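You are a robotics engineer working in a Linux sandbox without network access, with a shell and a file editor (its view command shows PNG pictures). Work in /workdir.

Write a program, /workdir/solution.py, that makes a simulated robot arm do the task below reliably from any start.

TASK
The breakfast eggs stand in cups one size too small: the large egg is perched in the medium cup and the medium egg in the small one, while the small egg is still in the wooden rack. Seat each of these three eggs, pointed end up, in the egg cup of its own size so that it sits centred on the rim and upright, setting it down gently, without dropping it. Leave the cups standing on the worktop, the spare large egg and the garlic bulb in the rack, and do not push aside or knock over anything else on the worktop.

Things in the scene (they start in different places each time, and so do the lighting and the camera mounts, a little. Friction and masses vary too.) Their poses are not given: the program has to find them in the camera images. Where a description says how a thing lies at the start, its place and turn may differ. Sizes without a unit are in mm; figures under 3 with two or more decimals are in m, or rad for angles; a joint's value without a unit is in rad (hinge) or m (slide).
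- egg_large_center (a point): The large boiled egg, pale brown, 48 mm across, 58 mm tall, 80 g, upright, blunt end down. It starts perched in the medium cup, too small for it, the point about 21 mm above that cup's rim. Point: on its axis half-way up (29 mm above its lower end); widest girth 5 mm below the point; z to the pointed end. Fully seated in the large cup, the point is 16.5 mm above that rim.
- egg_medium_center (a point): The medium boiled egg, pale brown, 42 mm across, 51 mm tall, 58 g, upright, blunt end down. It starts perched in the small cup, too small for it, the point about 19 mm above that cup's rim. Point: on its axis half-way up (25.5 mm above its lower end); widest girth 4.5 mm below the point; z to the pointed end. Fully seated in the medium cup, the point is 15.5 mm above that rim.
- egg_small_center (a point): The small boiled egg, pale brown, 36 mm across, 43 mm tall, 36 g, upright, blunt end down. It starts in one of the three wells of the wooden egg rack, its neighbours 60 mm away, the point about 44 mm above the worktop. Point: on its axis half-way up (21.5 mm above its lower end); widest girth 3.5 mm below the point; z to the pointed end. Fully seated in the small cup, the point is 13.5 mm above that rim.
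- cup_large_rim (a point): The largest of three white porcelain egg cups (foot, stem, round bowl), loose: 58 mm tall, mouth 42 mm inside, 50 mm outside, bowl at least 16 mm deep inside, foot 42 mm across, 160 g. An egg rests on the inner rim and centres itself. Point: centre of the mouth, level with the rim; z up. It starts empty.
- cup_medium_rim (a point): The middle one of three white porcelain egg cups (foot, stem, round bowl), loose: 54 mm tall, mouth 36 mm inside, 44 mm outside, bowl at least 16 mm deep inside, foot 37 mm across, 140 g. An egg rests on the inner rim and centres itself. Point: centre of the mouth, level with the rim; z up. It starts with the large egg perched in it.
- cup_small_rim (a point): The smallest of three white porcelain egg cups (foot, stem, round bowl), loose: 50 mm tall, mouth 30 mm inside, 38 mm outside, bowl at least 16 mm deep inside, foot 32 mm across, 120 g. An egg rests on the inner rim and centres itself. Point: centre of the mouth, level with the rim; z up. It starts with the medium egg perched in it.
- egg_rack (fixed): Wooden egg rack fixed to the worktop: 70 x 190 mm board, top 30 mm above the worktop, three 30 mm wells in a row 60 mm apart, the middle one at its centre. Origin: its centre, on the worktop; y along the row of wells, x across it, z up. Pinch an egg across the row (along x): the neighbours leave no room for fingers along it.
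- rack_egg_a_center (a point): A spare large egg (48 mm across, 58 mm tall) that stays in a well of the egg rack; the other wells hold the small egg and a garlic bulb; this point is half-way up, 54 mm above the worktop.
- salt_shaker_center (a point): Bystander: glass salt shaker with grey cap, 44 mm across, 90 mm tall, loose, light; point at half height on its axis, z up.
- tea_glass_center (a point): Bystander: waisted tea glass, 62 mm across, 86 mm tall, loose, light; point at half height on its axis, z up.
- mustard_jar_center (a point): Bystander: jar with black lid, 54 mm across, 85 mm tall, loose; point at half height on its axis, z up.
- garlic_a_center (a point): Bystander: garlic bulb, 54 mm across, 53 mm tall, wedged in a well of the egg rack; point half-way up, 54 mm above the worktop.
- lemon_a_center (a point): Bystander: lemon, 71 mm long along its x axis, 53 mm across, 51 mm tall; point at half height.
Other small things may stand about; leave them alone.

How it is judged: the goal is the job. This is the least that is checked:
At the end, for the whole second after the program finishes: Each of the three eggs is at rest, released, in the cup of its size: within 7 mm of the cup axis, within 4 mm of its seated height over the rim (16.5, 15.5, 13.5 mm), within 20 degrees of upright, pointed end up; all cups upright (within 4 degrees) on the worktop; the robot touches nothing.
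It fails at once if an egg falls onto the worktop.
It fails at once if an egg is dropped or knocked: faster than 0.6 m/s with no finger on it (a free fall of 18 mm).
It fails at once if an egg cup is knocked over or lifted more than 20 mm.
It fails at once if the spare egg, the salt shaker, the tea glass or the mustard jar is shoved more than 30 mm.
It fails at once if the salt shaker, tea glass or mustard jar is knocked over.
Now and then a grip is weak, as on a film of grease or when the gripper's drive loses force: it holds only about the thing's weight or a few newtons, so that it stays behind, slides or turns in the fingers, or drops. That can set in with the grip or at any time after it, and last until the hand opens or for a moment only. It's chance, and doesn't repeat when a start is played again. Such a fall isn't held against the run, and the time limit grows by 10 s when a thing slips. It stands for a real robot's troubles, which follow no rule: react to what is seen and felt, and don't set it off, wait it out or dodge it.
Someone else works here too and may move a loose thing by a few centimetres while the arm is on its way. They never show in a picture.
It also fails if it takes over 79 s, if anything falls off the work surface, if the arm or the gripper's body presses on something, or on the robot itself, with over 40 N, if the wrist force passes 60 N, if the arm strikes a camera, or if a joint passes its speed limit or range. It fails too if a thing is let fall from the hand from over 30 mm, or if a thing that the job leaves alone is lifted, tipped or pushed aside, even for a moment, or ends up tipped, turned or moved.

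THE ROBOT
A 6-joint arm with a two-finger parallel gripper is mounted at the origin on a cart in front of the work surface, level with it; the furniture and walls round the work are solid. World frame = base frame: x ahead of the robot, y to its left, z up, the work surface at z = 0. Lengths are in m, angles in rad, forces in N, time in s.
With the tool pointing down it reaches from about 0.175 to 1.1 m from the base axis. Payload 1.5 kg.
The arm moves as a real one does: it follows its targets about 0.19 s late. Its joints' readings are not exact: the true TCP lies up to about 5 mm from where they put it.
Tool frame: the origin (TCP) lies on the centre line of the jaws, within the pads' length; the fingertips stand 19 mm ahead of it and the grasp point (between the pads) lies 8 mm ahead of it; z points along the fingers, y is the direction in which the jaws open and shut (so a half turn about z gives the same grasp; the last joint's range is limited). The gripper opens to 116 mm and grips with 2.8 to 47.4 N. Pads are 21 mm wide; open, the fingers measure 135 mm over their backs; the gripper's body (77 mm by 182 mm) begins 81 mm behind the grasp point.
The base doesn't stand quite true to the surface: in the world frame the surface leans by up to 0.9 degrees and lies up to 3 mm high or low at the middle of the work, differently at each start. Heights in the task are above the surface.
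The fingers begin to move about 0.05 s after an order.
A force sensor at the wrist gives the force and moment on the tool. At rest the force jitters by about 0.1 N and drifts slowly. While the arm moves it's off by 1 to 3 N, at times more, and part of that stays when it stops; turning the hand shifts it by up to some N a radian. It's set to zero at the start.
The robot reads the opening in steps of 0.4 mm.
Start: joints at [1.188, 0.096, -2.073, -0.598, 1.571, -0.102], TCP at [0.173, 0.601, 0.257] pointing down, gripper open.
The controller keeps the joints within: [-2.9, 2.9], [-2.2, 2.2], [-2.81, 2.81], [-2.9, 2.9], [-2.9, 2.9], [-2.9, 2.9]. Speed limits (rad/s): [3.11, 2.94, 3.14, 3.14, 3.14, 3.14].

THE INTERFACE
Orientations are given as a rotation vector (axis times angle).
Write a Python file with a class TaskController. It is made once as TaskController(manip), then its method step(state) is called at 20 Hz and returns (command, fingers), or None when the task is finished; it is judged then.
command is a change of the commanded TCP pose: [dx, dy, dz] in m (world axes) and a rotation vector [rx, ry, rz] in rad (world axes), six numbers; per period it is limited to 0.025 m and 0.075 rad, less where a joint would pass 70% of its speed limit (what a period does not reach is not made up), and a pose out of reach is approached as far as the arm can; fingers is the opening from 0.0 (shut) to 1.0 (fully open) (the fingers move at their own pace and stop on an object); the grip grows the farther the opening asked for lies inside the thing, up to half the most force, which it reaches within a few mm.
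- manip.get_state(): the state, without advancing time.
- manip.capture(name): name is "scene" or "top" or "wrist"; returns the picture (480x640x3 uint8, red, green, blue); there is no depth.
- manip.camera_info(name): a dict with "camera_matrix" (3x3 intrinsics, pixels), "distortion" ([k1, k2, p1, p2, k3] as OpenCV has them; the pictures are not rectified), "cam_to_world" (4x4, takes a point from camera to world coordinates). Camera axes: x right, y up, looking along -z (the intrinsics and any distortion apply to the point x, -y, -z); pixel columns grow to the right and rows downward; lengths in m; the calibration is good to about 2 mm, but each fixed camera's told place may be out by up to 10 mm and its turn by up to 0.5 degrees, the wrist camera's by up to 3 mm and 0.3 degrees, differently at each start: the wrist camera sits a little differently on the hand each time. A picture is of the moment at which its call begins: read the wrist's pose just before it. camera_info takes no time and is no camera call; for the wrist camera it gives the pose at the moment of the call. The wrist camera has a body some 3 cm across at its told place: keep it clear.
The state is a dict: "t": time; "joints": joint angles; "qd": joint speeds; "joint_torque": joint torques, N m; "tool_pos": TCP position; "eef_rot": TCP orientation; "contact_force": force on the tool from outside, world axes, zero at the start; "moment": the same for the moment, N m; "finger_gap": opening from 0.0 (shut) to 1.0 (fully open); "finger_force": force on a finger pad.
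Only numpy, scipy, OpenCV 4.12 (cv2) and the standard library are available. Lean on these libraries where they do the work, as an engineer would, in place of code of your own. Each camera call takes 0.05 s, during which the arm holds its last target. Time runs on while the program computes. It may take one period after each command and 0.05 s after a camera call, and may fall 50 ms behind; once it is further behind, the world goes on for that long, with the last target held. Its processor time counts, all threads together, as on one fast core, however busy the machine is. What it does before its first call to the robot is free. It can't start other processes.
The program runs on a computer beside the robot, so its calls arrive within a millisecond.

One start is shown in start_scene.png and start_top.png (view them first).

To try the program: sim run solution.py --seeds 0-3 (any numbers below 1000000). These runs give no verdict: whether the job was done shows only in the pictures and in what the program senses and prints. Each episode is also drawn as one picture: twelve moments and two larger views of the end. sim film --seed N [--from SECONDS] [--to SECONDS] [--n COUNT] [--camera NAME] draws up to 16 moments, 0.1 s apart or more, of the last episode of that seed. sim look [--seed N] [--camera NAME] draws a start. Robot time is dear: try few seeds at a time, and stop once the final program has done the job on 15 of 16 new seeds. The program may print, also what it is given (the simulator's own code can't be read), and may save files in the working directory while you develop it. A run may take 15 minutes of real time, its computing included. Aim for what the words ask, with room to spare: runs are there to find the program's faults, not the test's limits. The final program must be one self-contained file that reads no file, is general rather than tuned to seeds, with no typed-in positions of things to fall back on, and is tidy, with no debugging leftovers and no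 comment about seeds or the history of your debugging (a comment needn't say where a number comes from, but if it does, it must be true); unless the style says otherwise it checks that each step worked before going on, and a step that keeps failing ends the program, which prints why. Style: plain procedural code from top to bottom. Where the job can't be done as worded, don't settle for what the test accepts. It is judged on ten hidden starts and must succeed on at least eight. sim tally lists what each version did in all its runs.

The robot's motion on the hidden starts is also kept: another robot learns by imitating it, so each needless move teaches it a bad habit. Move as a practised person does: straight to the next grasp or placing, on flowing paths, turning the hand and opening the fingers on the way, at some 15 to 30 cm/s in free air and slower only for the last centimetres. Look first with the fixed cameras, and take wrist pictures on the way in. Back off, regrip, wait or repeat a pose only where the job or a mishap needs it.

View /workdir/start_scene.png

View /workdir/start_top.png

```bash
cd /workdir; ls -la; sim --help; sim run --help; sim look --help; sim film --help; nproc; python3 -c "import cv2,scipy,numpy;print(cv2.__version__,scipy.__version__,numpy.__version__)"
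```

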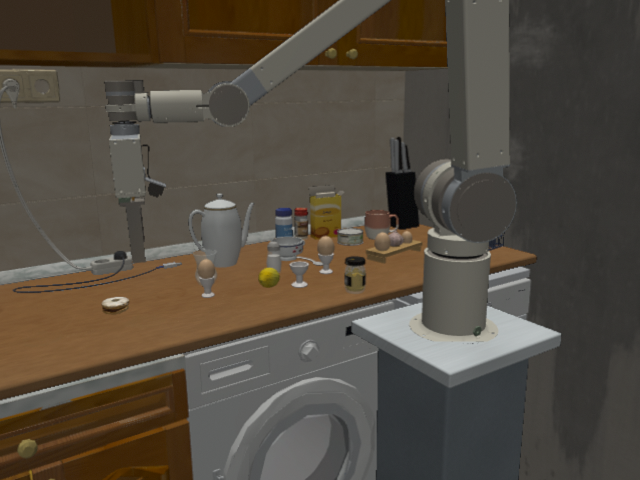

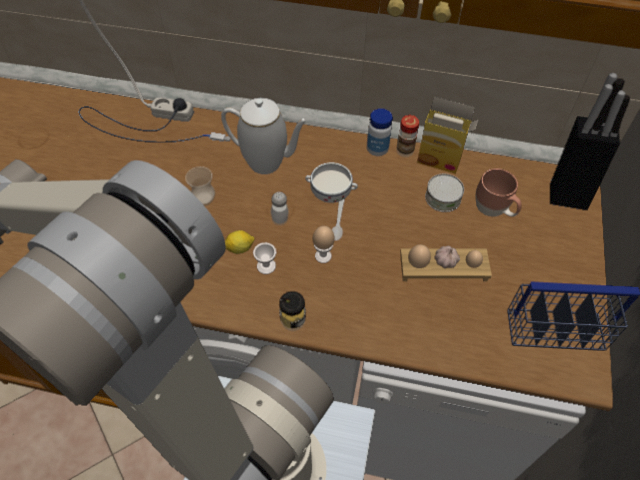

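```text
total 804
drwxr-xr-x  3 agent agent   4096 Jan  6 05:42 .
drwxr-xr-x 23 root  root    4096 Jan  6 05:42 ..
drwxr-xr-x  2 agent agent   4096 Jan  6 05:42 pics
-rw-r--r--  1 agent agent 348350 Jan  1  1970 start_scene.png
-rw-r--r--  1 agent agent 458749 Jan  1  1970 start_top.png
usage: sim [-h] {run,look,film,tally} ...

positional arguments:
  {run,look,film,tally}

options:
  -h, --help            show this help message and exit
usage: sim run [-h] [--seeds SEEDS] [--film] program

positional arguments:
  program

options:
  -h, --help     show this help message and exit
  --seeds SEEDS
  --film
usage: sim look [-h] [--seed SEED] [--camera CAMERA]

options:
  -h, --help       show this help message and exit
  --seed SEED
  --camera CAMERA
usage: sim film [-h] [--seed SEED] [--from START] [--to STOP] [--n N]
                [--camera CAMERA]

options:
  -h, --help       show this help message and exit
  --seed SEED
  --from START
  --to STOP
  --n N
  --camera CAMERA
4
4.12.0 1.16.1 2.3.5
```

```bash
cd /workdir; for s in 0 1 2; do for c in scene top wrist; do sim look --seed $s --camera $c; done; done; ls -la pics; sim tally
```

```text
picture: /workdir/pics/look_1.png
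picture: /workdir/pics/look_2.png
picture: /workdir/pics/look_3.png
picture: /workdir/pics/look_4.png
picture: /workdir/pics/look_5.png
picture: /workdir/pics/look_6.png
picture: /workdir/pics/look_7.png
picture: /workdir/pics/look_8.png
picture: /workdir/pics/look_9.png
total 3684
drwxr-xr-x 2 agent agent   4096 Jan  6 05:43 .
drwxr-xr-x 3 agent agent   4096 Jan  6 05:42 ..
-rw-r--r-- 1 agent agent 341707 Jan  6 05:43 look_1.png
-rw-r--r-- 1 agent agent 452340 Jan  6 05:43 look_2.png
-rw-r--r-- 1 agent agent 449335 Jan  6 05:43 look_3.png
-rw-r--r-- 1 agent agent 343249 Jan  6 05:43 look_4.png
-rw-r--r-- 1 agent agent 453502 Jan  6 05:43 look_5.png
-rw-r--r-- 1 agent agent 447180 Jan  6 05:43 look_6.png
-rw-r--r-- 1 agent agent 348101 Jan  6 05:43 look_7.png
-rw-r--r-- 1 agent agent 458515 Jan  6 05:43 look_8.png
-rw-r--r-- 1 agent agent 454954 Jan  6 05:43 look_9.png
no runs yet
```

```bash
cd /workdir; python3 -c "
import cv2,numpy as np
im=[cv2.imread(f'pics/look_{i}.png') for i in range(1,10)]
cv2.imwrite('m.png',np.vstack([np.hstack(im[i*3:i*3+3]) for i in range(3)]))"
```

View /workdir/m.png

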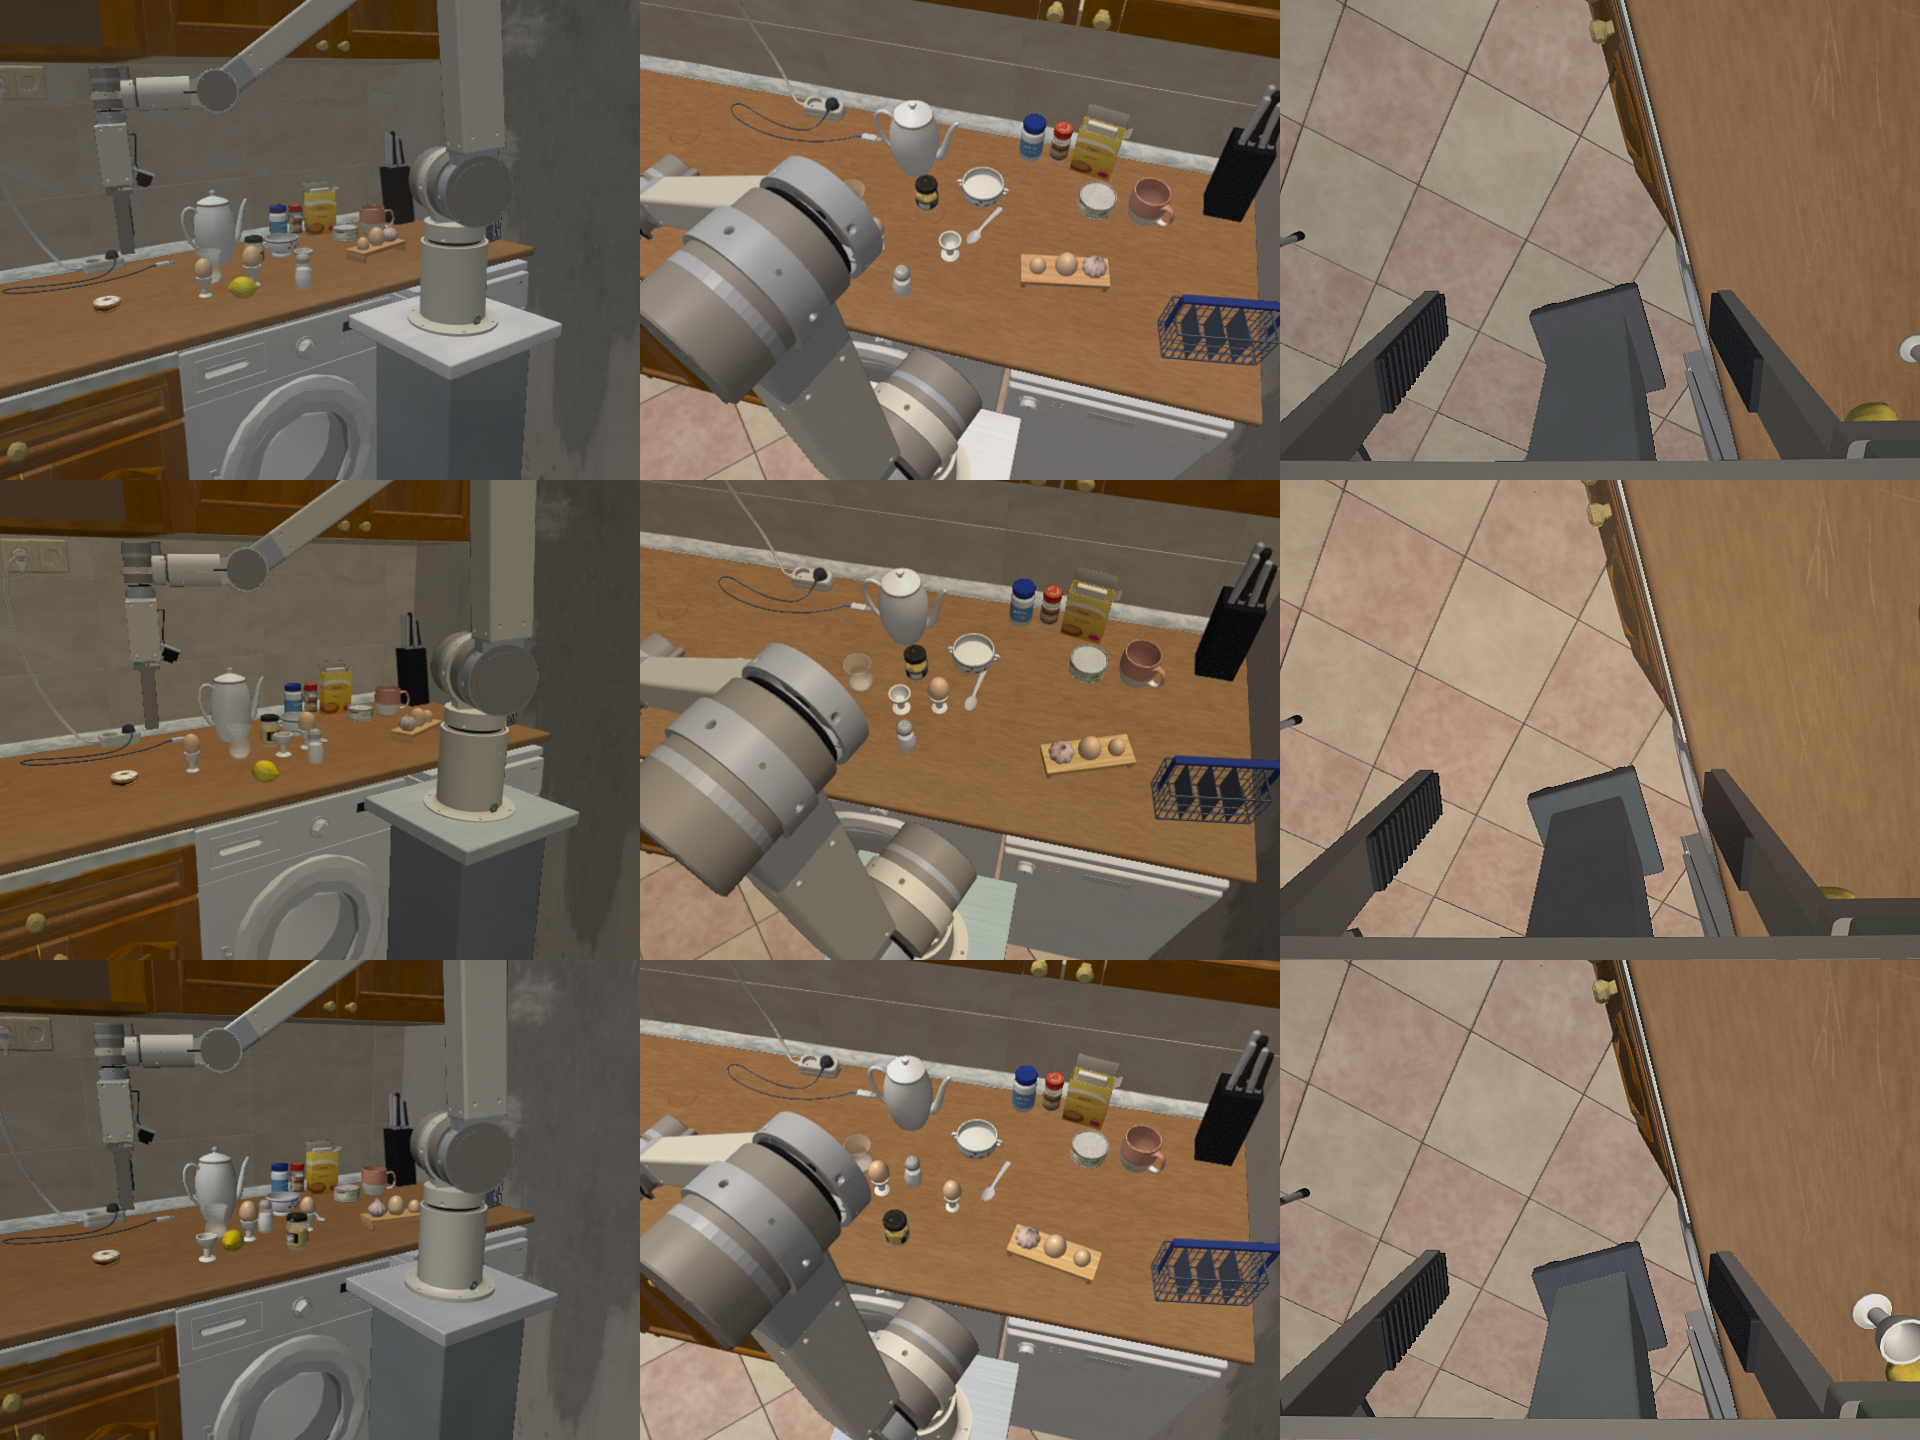

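```bash
cd /workdir; mkdir -p dev data; cat > dev/p0.py <<'E'
import numpy as np, cv2, pickle, time
np.set_printoptions(precision=4,suppress=True,linewidth=150)
class TaskController:
    def __init__(s,m):
        s.m=m
        print(m.get_state())
        for c in ("scene","top","wrist"):
            print(c,m.camera_info(c))
    def step(s,st):
        return None
E
sim run dev/p0.py --seeds 0; ls pics
```

```bash
cd /workdir; for s in 3 4 5 6 7 8 9 10; do for c in scene top; do sim look --seed $s --camera $c >/dev/null; done; done; ls pics; python3 -c "
import cv2,numpy as np
im=[cv2.imread(f'pics/look_{i}.png') for i in range(10,26)]
sc=[cv2.resize(i[160:340,120:480],None,fx=1.5,fy=1.5,interpolation=cv2.INTER_CUBIC) for i in im[0::2]]
tp=[i[90:360,130:560] for i in im[1::2]]
r=[np.hstack([a,b]) for a,b in zip(sc,tp)]
cv2.imwrite('m.png',np.vstack([np.hstack(r[i*2:i*2+2]) for i in range(4)]))"
```

View /workdir/m.png

```text
seed 0: ran (1.3 s)
  peaks (forces smoothed over 0.04 s; joint_speed as a share of its limit): {'wrist_N': 0.03, 'joint_speed': 0.0}
  printed:
    {'t': 0.0, 'joints': array([ 1.1885,  0.096 , -2.0738, -0.5975,  1.5708, -0.1025]), 'qd': array([ 0.0004, -0.0002, -0.0007, -0.002 , -0.0009, -0.0003]), 'joint_torque': array([  0.0106, -20.6167,  16.2468,  -2.3912,  -0.013 ,   0.0162]), 'tool_pos': array([0.1725, 0.6003, 0.2567]), 'eef_rot': array([ 2.5088,  1.8895, -0.0021]), 'contact_force': array([0., 0., 0.]), 'moment': array([-0.    , -0.0005,  0.0003]), 'finger_force': 0.0, 'finger_gap': 1.0015945526633339}
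    scene {'camera_matrix': array([[576.6265,   0.    , 319.8587],
           [  0.    , 576.6265, 245.3078],
           [  0.    ,   0.    ,   1.    ]]), 'distortion': array([0.0322, 0.    , 0.    , 0.    , 0.    ]), 'cam_to_world': array([[-0.5599,  0.2044, -0.803 , -0.7954],
           [-0.8278, -0.1791,  0.5316,  0.8389],
           [-0.0351,  0.9624,  0.2695,  0.4811],
           [ 0.    ,  0.    ,  0.    ,  1.    ]])}
    top {'camera_matrix': array([[611.3024,   0.    , 311.7295],
           [  0.    , 611.3024, 237.9247],
           [  0.    ,   0.    ,   1.    ]]), 'distortion': array([-0.019,  0.   ,  0.   ,  0.   ,  0.   ]), 'cam_to_world': array([[ 0.2398,  0.7985, -0.5522, -0.247 ],
           [-0.9708,  0.194 , -0.1412, -0.1299],
           [-0.0056,  0.5699,  0.8217,  1.1579],
           [ 0.    ,  0.    ,  0.    ,  1.    ]])}
    wrist {'camera_matrix': array([[437.6031,   0.    , 323.6707],
           [  0.    , 437.6031, 242.2292],
           [  0.    ,   0.    ,   1.    ]]), 'distortion': array([-0.0152,  0.    ,  0.    ,  0.    ,  0.    ]), 'cam_to_world': array([[ 0.9612,  0.2657,  0.074 ,  0.205 ],
           [-0.2758,  0.9261,  0.2573,  0.6744],
           [-0.0002, -0.2677,  0.9635,  0.4177],
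           [ 0.    ,  0.    ,  0.    ,  1.    ]])}
1 run
look_1.png
look_2.png
look_3.png
look_4.png
look_5.png
look_6.png
look_7.png
look_8.png
look_9.png
```

```text
look_1.png
look_10.png
look_11.png
look_12.png
look_13.png
look_14.png
look_15.png
look_16.png
look_17.png
look_18.png
look_19.png
look_2.png
look_20.png
look_21.png
look_22.png
look_23.png
look_24.png
look_25.png
look_3.png
look_4.png
look_5.png
look_6.png
look_7.png
look_8.png
look_9.png
```

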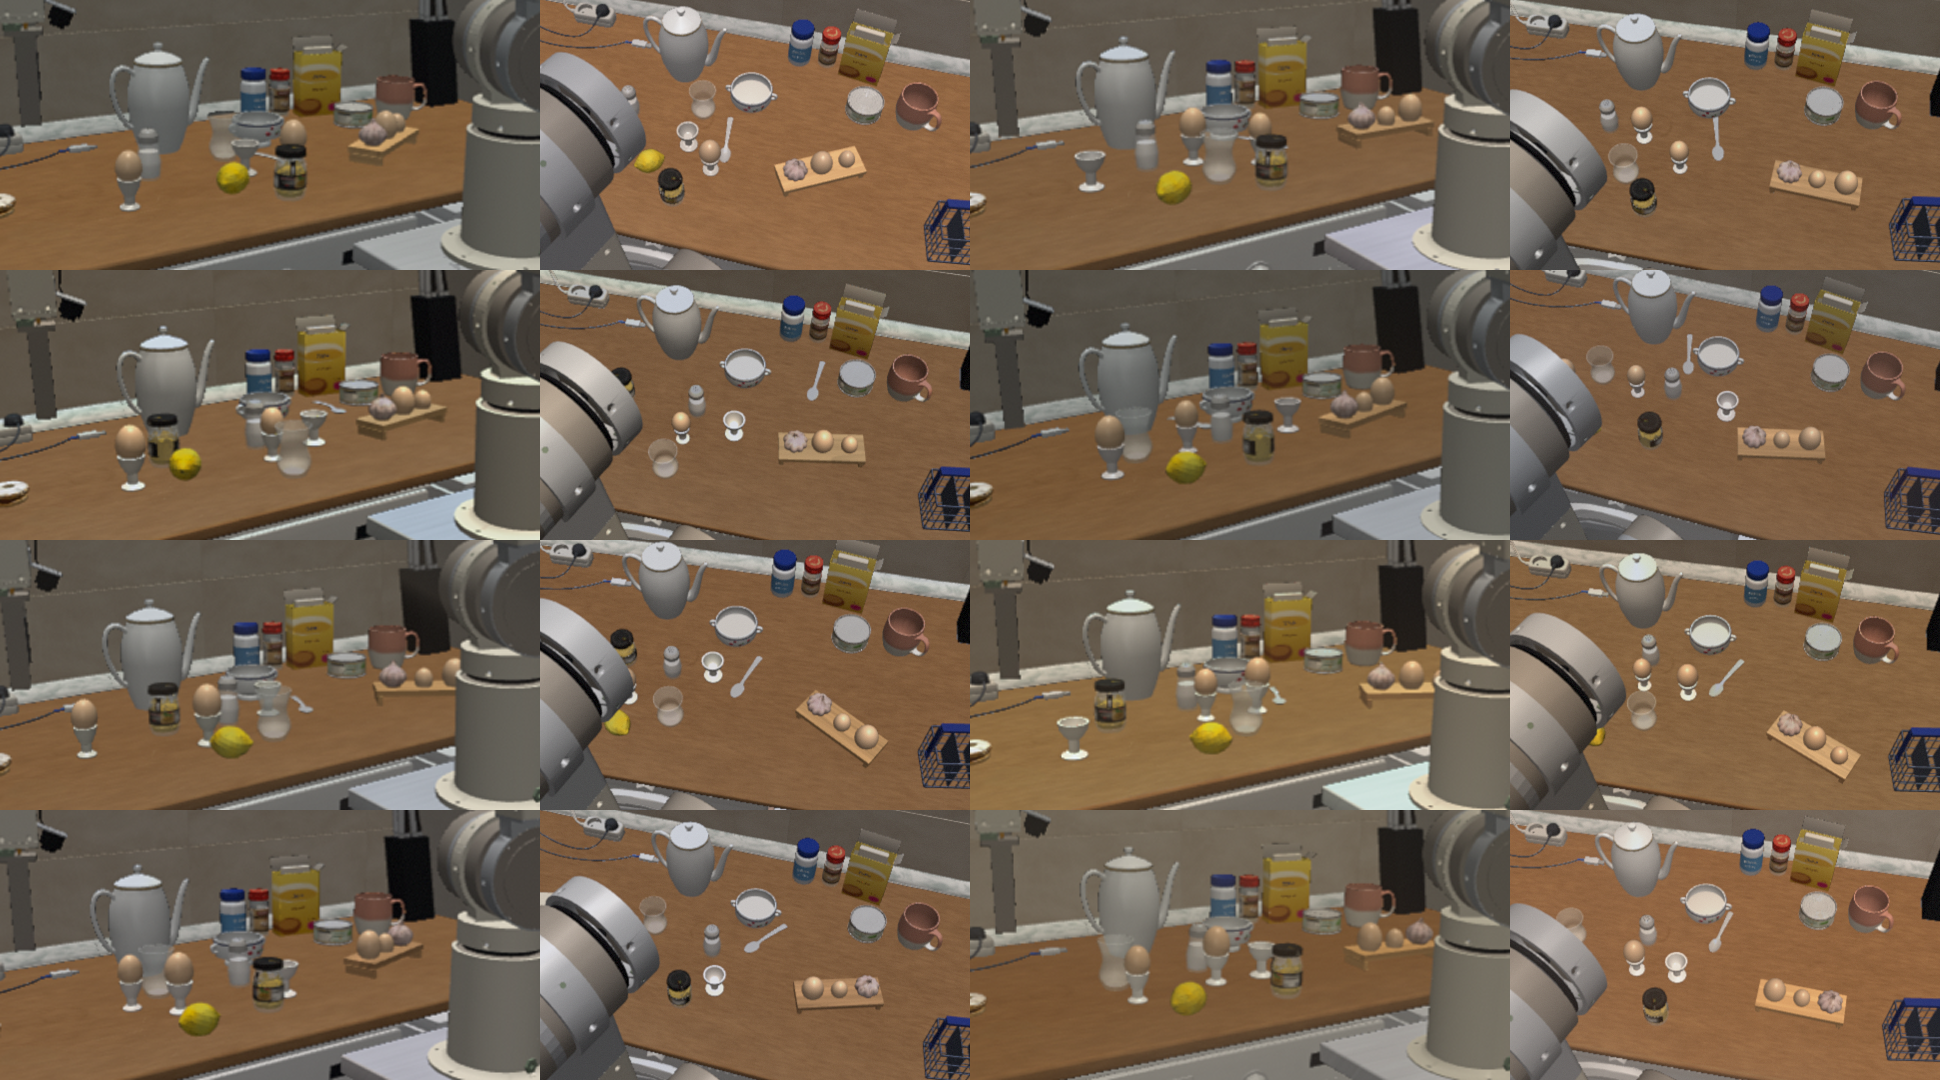

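```bash
cd /workdir; cat > dev/geo.py <<'E'
import numpy as np, cv2
K=np.array([[576.6265,0,319.8587],[0,576.6265,245.3078],[0,0,1]]);T=np.array([[-0.5599,0.2044,-0.803,-0.7954],[-0.8278,-0.1791,0.5316,0.8389],[-0.0351,0.9624,0.2695,0.4811],[0,0,0,1]])
K2=np.array([[611.3,0,311.7],[0,611.3,237.9],[0,0,1]]);T2=np.array([[0.2398,0.7985,-0.5522,-0.247],[-0.9708,0.194,-0.1412,-0.1299],[-0.0056,0.5699,0.8217,1.1579],[0,0,0,1]])
def bp(K,T,u,v,z):
    d=T[:3,:3]@np.array([(u-K[0,2])/K[0,0],-(v-K[1,2])/K[1,1],-1]);return (T[:3,3]+d*(z-T[2,3])/d[2]).round(3)
for n,u,v,z in [('egg',204,268,.07),('egg',252,256,.075),('lemon',243,287,.025),('donut',107,302,.01),('edge',180,345,0),('edge',530,247,0)]: print(n,bp(K,T,u,v,z))
for n,u,v,z in [('cup',310,241,.058),('rack',426,265,.05),('teapot',275,165,0),('teapot top',272,108,.18),('bowl',343,185,.04),('basket',520,350,0),('salt',262,272,.09),('must',286,183,.085),('back',300,130,0),('front',500,395,0)]: print(n,bp(K2,T2,u,v,z))
E
python3 dev/geo.py
```

```text
egg [0.447 0.349 0.07 ]
egg [0.445 0.221 0.075]
lemon [0.381 0.282 0.025]
donut [0.532 0.559 0.01 ]
edge [0.222 0.501 0.   ]
edge [ 0.214 -0.566 -0.   ]
cup [0.483 0.061 0.058]
rack [ 0.487 -0.194  0.05 ]
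teapot [0.726 0.212 0.   ]
teapot top [0.739 0.213 0.18 ]
bowl [0.67  0.027 0.04 ]
basket [ 0.361 -0.411  0.   ]
salt [0.364 0.132 0.09 ]
must [0.608 0.148 0.085]
back [0.859 0.182 0.   ]
front [ 0.255 -0.378  0.   ]
```

```bash
cd /workdir; cat > dev/p1.py <<'E'
import numpy as np, cv2, pickle, time, os
from scipy.spatial.transform import Rotation as R
np.set_printoptions(precision=4,suppress=True,linewidth=150)
def down(yaw): return R.from_euler('z',yaw)*R.from_euler('x',np.pi)
class TaskController:
    def __init__(s,m):
        s.m=m; s.log=[]; s.states=[]; s.g=s.run()
    def cap(s,c):
        st=s.m.get_state(); i=s.m.camera_info(c); im=s.m.capture(c); s.log.append((c,st,i,im))
    def go(s,p,yaw,T,f,caps=()):
        p0=s.p.copy(); y0=s.y; t0=s.m.get_state()['t']; k=0
        n=int(T/0.05)
        for k in range(1,n+1):
            u=k/n; u=u*u*(3-2*u)
            pn=p0+(np.array(p)-p0)*u; yn=y0+(yaw-y0)*u
            d=np.r_[pn-s.p,0,0,yn-s.y]; s.p=pn; s.y=yn
            if k in caps: s.cap('wrist')
            yield d,f
    def wait(s,n,f):
        for _ in range(n): yield np.zeros(6),f
    def run(s):
        st=s.m.get_state(); s.p=st['tool_pos'].copy(); M=R.from_rotvec(st['eef_rot']).as_matrix(); s.y=np.arctan2(M[1,0],M[0,0])
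        for c in ('scene','top','wrist'): s.cap(c)
        yield from s.go([.45,.30,.25],1.2,2.0,1.0,(20,28,34,40))
        yield from s.go([.47,.21,.17],0.6,1.2,.65,(8,16,24))
        yield from s.wait(8,.65)
        for c in ('wrist','scene','top'): s.cap(c)
        yield from s.go([.47,.07,.16],0.6,1.0,.65,(10,20))
        yield from s.go([.46,-.2,.16],1.5,1.5,.5,(10,20,30))
        yield from s.wait(8,.5)
        for c in ('wrist','scene','top'): s.cap(c)
        yield from s.wait(14,0.)
        s.cap('wrist')
        n=len([f for f in os.listdir('/workdir/data') if f.startswith('fly')])
        pickle.dump((s.log,s.states),open('/workdir/data/fly_%d_%d.pkl'%(int(s.log[0][2]['cam_to_world'][0,3]*-1e5),n),'wb'))
    def step(s,st):
        r=next(s.g,None); s.states.append((st,s.p.copy(),s.y,r)); return r
E
sim run dev/p1.py --seeds 0-3; ls data pics
```

```text
seed 0: ran (9.5 s)
  peaks (forces smoothed over 0.04 s; joint_speed as a share of its limit): {'wrist_N': 0.76, 'joint_speed': 0.45}
seed 1: ran (9.5 s)
  peaks (forces smoothed over 0.04 s; joint_speed as a share of its limit): {'wrist_N': 0.75, 'joint_speed': 0.45}
seed 2: ran (9.5 s)
  peaks (forces smoothed over 0.04 s; joint_speed as a share of its limit): {'wrist_N': 0.76, 'joint_speed': 0.45}
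seed 3: ran (9.5 s)
  peaks (forces smoothed over 0.04 s; joint_speed as a share of its limit): {'wrist_N': 0.76, 'joint_speed': 0.45}; upsets: ['cup_large was moved 25 mm at 2.1 s']
seed 0 drawn, picture: /workdir/pics/film_5_0.png
seed 1 drawn, picture: /workdir/pics/film_5_1.png
seed 2 drawn, picture: /workdir/pics/film_5_2.png
seed 3 drawn, picture: /workdir/pics/film_5_3.png
4 run
data:
fly_77166_2.pkl
fly_79537_0.pkl
fly_79760_1.pkl
fly_80270_3.pkl

pics:
film_5_0.png
film_5_1.png
film_5_2.png
film_5_3.png
look_1.png
look_10.png
look_11.png
look_12.png
look_13.png
look_14.png
look_15.png
look_16.png
look_17.png
look_18.png
look_19.png
look_2.png
look_20.png
look_21.png
look_22.png
look_23.png
look_24.png
look_25.png
look_3.png
look_4.png
look_5.png
look_6.png
look_7.png
look_8.png
look_9.png
```

```bash
cd /workdir; python3 -c "
import cv2,numpy as np,pickle
L,S=pickle.load(open('data/fly_79537_0.pkl','rb'))
print([(c,round(s['t'],2)) for c,s,i,im in L])
idx=[3,4,6,8,10,11,12,14,16,18,20,21]
im=[L[i][3][:,:,::-1] for i in idx]
cv2.imwrite('m.png',np.vstack([np.hstack(im[i*3:i*3+3]) for i in range(4)]))
np.set_printoptions(precision=4,suppress=True,linewidth=170)
for st,p,y,r in S[::3]: print(round(st['t'],2),p,st['tool_pos'],st['contact_force'].round(2),round(st['finger_gap'],3),st['finger_force'])
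"
```

View /workdir/m.png

```text
[('scene', 0.0), ('top', 0.05), ('wrist', 0.1), ('wrist', 1.1), ('wrist', 1.55), ('wrist', 1.9), ('wrist', 2.25), ('wrist', 2.7), ('wrist', 3.15), ('wrist', 4.0), ('scene', 4.05), ('top', 4.1), ('wrist', 4.6), ('wrist', 5.15), ('wrist', 5.7), ('wrist', 6.25), ('wrist', 6.8), ('wrist', 7.3), ('scene', 7.35), ('top', 7.4), ('wrist', 8.15)]
Traceback (most recent call last):
  File "<string>", line 6, in <module>
    im=[L[i][3][:,:,::-1] for i in idx]
        ~^^^
IndexError: list index out of range
```

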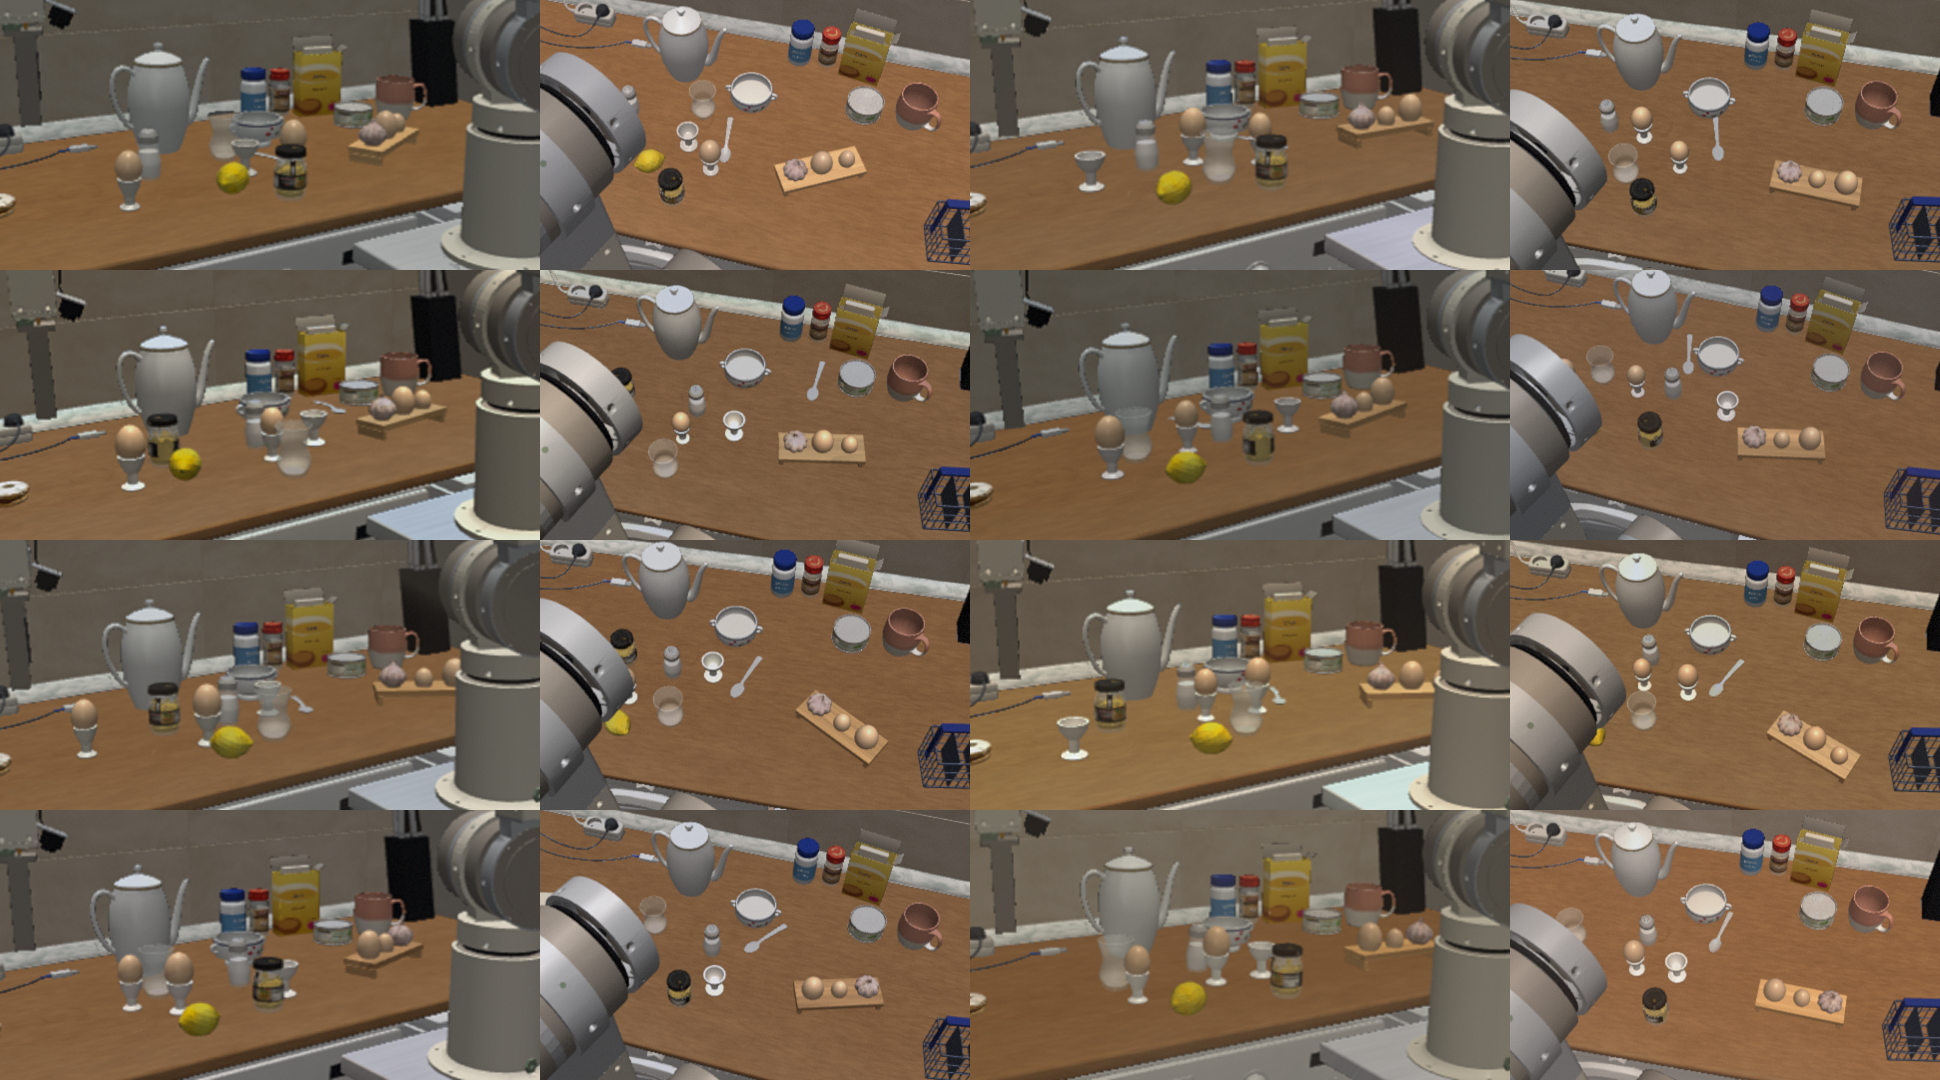

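```bash
cd /workdir; python3 -c "
import cv2,numpy as np,pickle
L,S=pickle.load(open('data/fly_79537_0.pkl','rb'))
idx=[3,4,6,8,9,11,12,13,15,17,19,20]
im=[L[i][3][:,:,::-1] for i in idx]
cv2.imwrite('m.png',np.vstack([np.hstack(im[i*3:i*3+3]) for i in range(4)]))
np.set_printoptions(precision=4,suppress=True,linewidth=170)
for st,p,y,r in S[::3]: print(round(st['t'],2),p,st['tool_pos'],st['contact_force'].round(2),round(st['finger_gap'],3),st['finger_force'])
"
```

View /workdir/m.png

```text
0.0 [0.173  0.5997 0.2567] [0.1725 0.6003 0.2567] [0. 0. 0.] 1.002 0.0
0.3 [0.1802 0.5919 0.2565] [0.1724 0.6003 0.2567] [-0.08  0.02 -0.04] 1.002 0.0
0.45 [0.195  0.5759 0.2562] [0.1753 0.5984 0.2572] [-0.14  0.69  0.63] 1.002 0.0
0.6 [0.2158 0.5534 0.2557] [0.1863 0.5856 0.2566] [-1.14  0.32 -0.05] 1.002 0.0
0.75 [0.2414 0.5257 0.255 ] [0.2046 0.566  0.2565] [-1.9  -0.63  0.81] 1.002 0.0
0.9 [0.2702 0.4946 0.2543] [0.2278 0.5413 0.2562] [-0.97 -0.47 -0.3 ] 1.002 0.0
1.05 [0.3008 0.4614 0.2536] [0.2546 0.5124 0.2556] [-0.23  0.48  0.43] 1.002 0.0
1.25 [0.332  0.4277 0.2528] [0.2913 0.4722 0.2547] [-0.28  0.08 -0.03] 1.002 0.0
1.4 [0.3622 0.395  0.2521] [0.3162 0.4455 0.2542] [-0.2   1.79 -0.54] 1.002 0.0
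1.55 [0.3901 0.3649 0.2514] [0.3453 0.4139 0.2534] [-0.2   0.9   0.36] 1.002 0.0
1.75 [0.4142 0.3388 0.2509] [0.3787 0.3771 0.2526] [-0.03  0.91 -0.29] 1.002 0.0
1.9 [0.4331 0.3182 0.2504] [0.4008 0.3531 0.2523] [ 0.71 -0.06  0.03] 1.002 0.0
2.1 [0.4456 0.3048 0.2501] [0.4241 0.3256 0.2525] [-0.04  0.03  0.92] 1.002 0.0
2.25 [0.45 0.3  0.25] [0.4355 0.311  0.2492] [ 0.39 -0.19  0.33] 1.002 0.0
2.45 [0.4509 0.2958 0.2463] [0.4473 0.3018 0.2498] [ 0.22  0.36 -0.15] 0.975 0.0
2.6 [0.4534 0.2848 0.2365] [0.4506 0.2995 0.25  ] [-0.28 -0.2  -0.11] 0.821 0.0
2.8 [0.4568 0.2694 0.2228] [0.4565 0.2898 0.244 ] [ 1.32  0.02 -0.75] 0.657 0.0
2.95 [0.4607 0.2521 0.2074] [0.4573 0.2783 0.2323] [1.   0.3  0.63] 0.65 0.0
3.1 [0.4644 0.2351 0.1923] [0.4609 0.2633 0.2191] [1.51 1.12 0.7 ] 0.65 0.0
3.3 [0.4676 0.2209 0.1797] [0.465  0.2418 0.1996] [ 1.09 -1.03 -0.42] 0.65 0.0
3.45 [0.4696 0.2119 0.1717] [0.4682 0.2296 0.189 ] [ 0.77 -0.49  0.91] 0.65 0.0
3.6 [0.47 0.21 0.17] [0.4704 0.2183 0.1788] [ 0.73 -0.54 -1.  ] 0.65 0.0
3.75 [0.47 0.21 0.17] [0.4706 0.2121 0.1727] [ 1.33 -0.78 -0.42] 0.65 0.0
3.9 [0.47 0.21 0.17] [0.4706 0.211  0.1716] [ 1.32 -0.91 -0.17] 0.65 0.0
4.2 [0.47   0.2061 0.1697] [0.4703 0.2107 0.1713] [ 1.32 -0.62  0.21] 0.65 0.0
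4.35 [0.47   0.1881 0.1684] [0.4703 0.2091 0.1707] [ 1.31 -0.55 -0.1 ] 0.65 0.0
4.5 [0.47   0.1607 0.1665] [0.4696 0.1979 0.1671] [ 1.4  -0.02 -0.68] 0.65 0.0
4.7 [0.47   0.1295 0.1643] [0.4698 0.167  0.1658] [ 1.   -2.13  0.27] 0.65 0.0
4.85 [0.47   0.1002 0.1622] [0.4701 0.1441 0.1651] [ 1.51 -1.09 -0.33] 0.65 0.0
5.0 [0.47   0.0785 0.1606] [0.4702 0.1166 0.1632] [ 2.17 -1.37  0.14] 0.65 0.0
5.15 [0.47 0.07 0.16] [0.4699 0.0911 0.1613] [-0.3  -1.55 -1.25] 0.65 0.0
5.35 [0.4697 0.0624 0.16  ] [0.47   0.0733 0.1605] [ 1.45 -0.71  0.43] 0.624 0.0
5.5 [0.469  0.0419 0.16  ] [0.4701 0.0679 0.1607] [ 0.68 -0.67  0.07] 0.512 0.0
5.65 [0.4678 0.0117 0.16  ] [0.4697 0.0542 0.1608] [0.59 0.03 0.68] 0.499 0.0
5.85 [ 0.4665 -0.025   0.16  ] [0.4688 0.0228 0.1608] [ 1.29 -0.81 -0.19] 0.499 0.0
6.0 [ 0.465 -0.065  0.16 ] [ 0.468  -0.0044  0.1609] [2.18 0.96 1.19] 0.499 0.0
6.15 [ 0.4635 -0.105   0.16  ] [ 0.4661 -0.0406  0.1609] [0.05 0.26 0.87] 0.499 0.0
6.35 [ 0.4622 -0.1417  0.16  ] [ 0.4601 -0.0911  0.1594] [-0.62 -1.21  0.82] 0.499 0.0
6.5 [ 0.461  -0.1719  0.16  ] [ 0.4588 -0.1206  0.1593] [-1.46 -0.09 -0.62] 0.499 0.0
6.65 [ 0.4603 -0.1924  0.16  ] [ 0.4581 -0.151   0.1596] [ 0.92 -0.46 -0.13] 0.499 0.0
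6.8 [ 0.46 -0.2   0.16] [ 0.4572 -0.1765  0.1596] [-0.63 -0.76 -0.2 ] 0.499 0.0
7.0 [ 0.46 -0.2   0.16] [ 0.4565 -0.1938  0.1596] [-0.63  0.11  0.22] 0.499 0.0
7.15 [ 0.46 -0.2   0.16] [ 0.4582 -0.1973  0.1603] [-0.38  0.48  0.47] 0.499 0.0
7.3 [ 0.46 -0.2   0.16] [ 0.4596 -0.1985  0.1607] [-0.45  0.22 -0.06] 0.499 0.0
7.6 [ 0.46 -0.2   0.16] [ 0.4601 -0.1993  0.1607] [-0.5   0.17 -0.03] 0.43 0.0
7.75 [ 0.46 -0.2   0.16] [ 0.4602 -0.1995  0.1608] [-0.53  0.24 -0.11] 0.266 0.0
7.9 [ 0.46 -0.2   0.16] [ 0.4602 -0.1996  0.1608] [-0.52  0.35 -0.06] 0.099 0.0
8.05 [ 0.46 -0.2   0.16] [ 0.4602 -0.1996  0.1608] [-0.36  0.38 -0.15] 0.007 0.0
```

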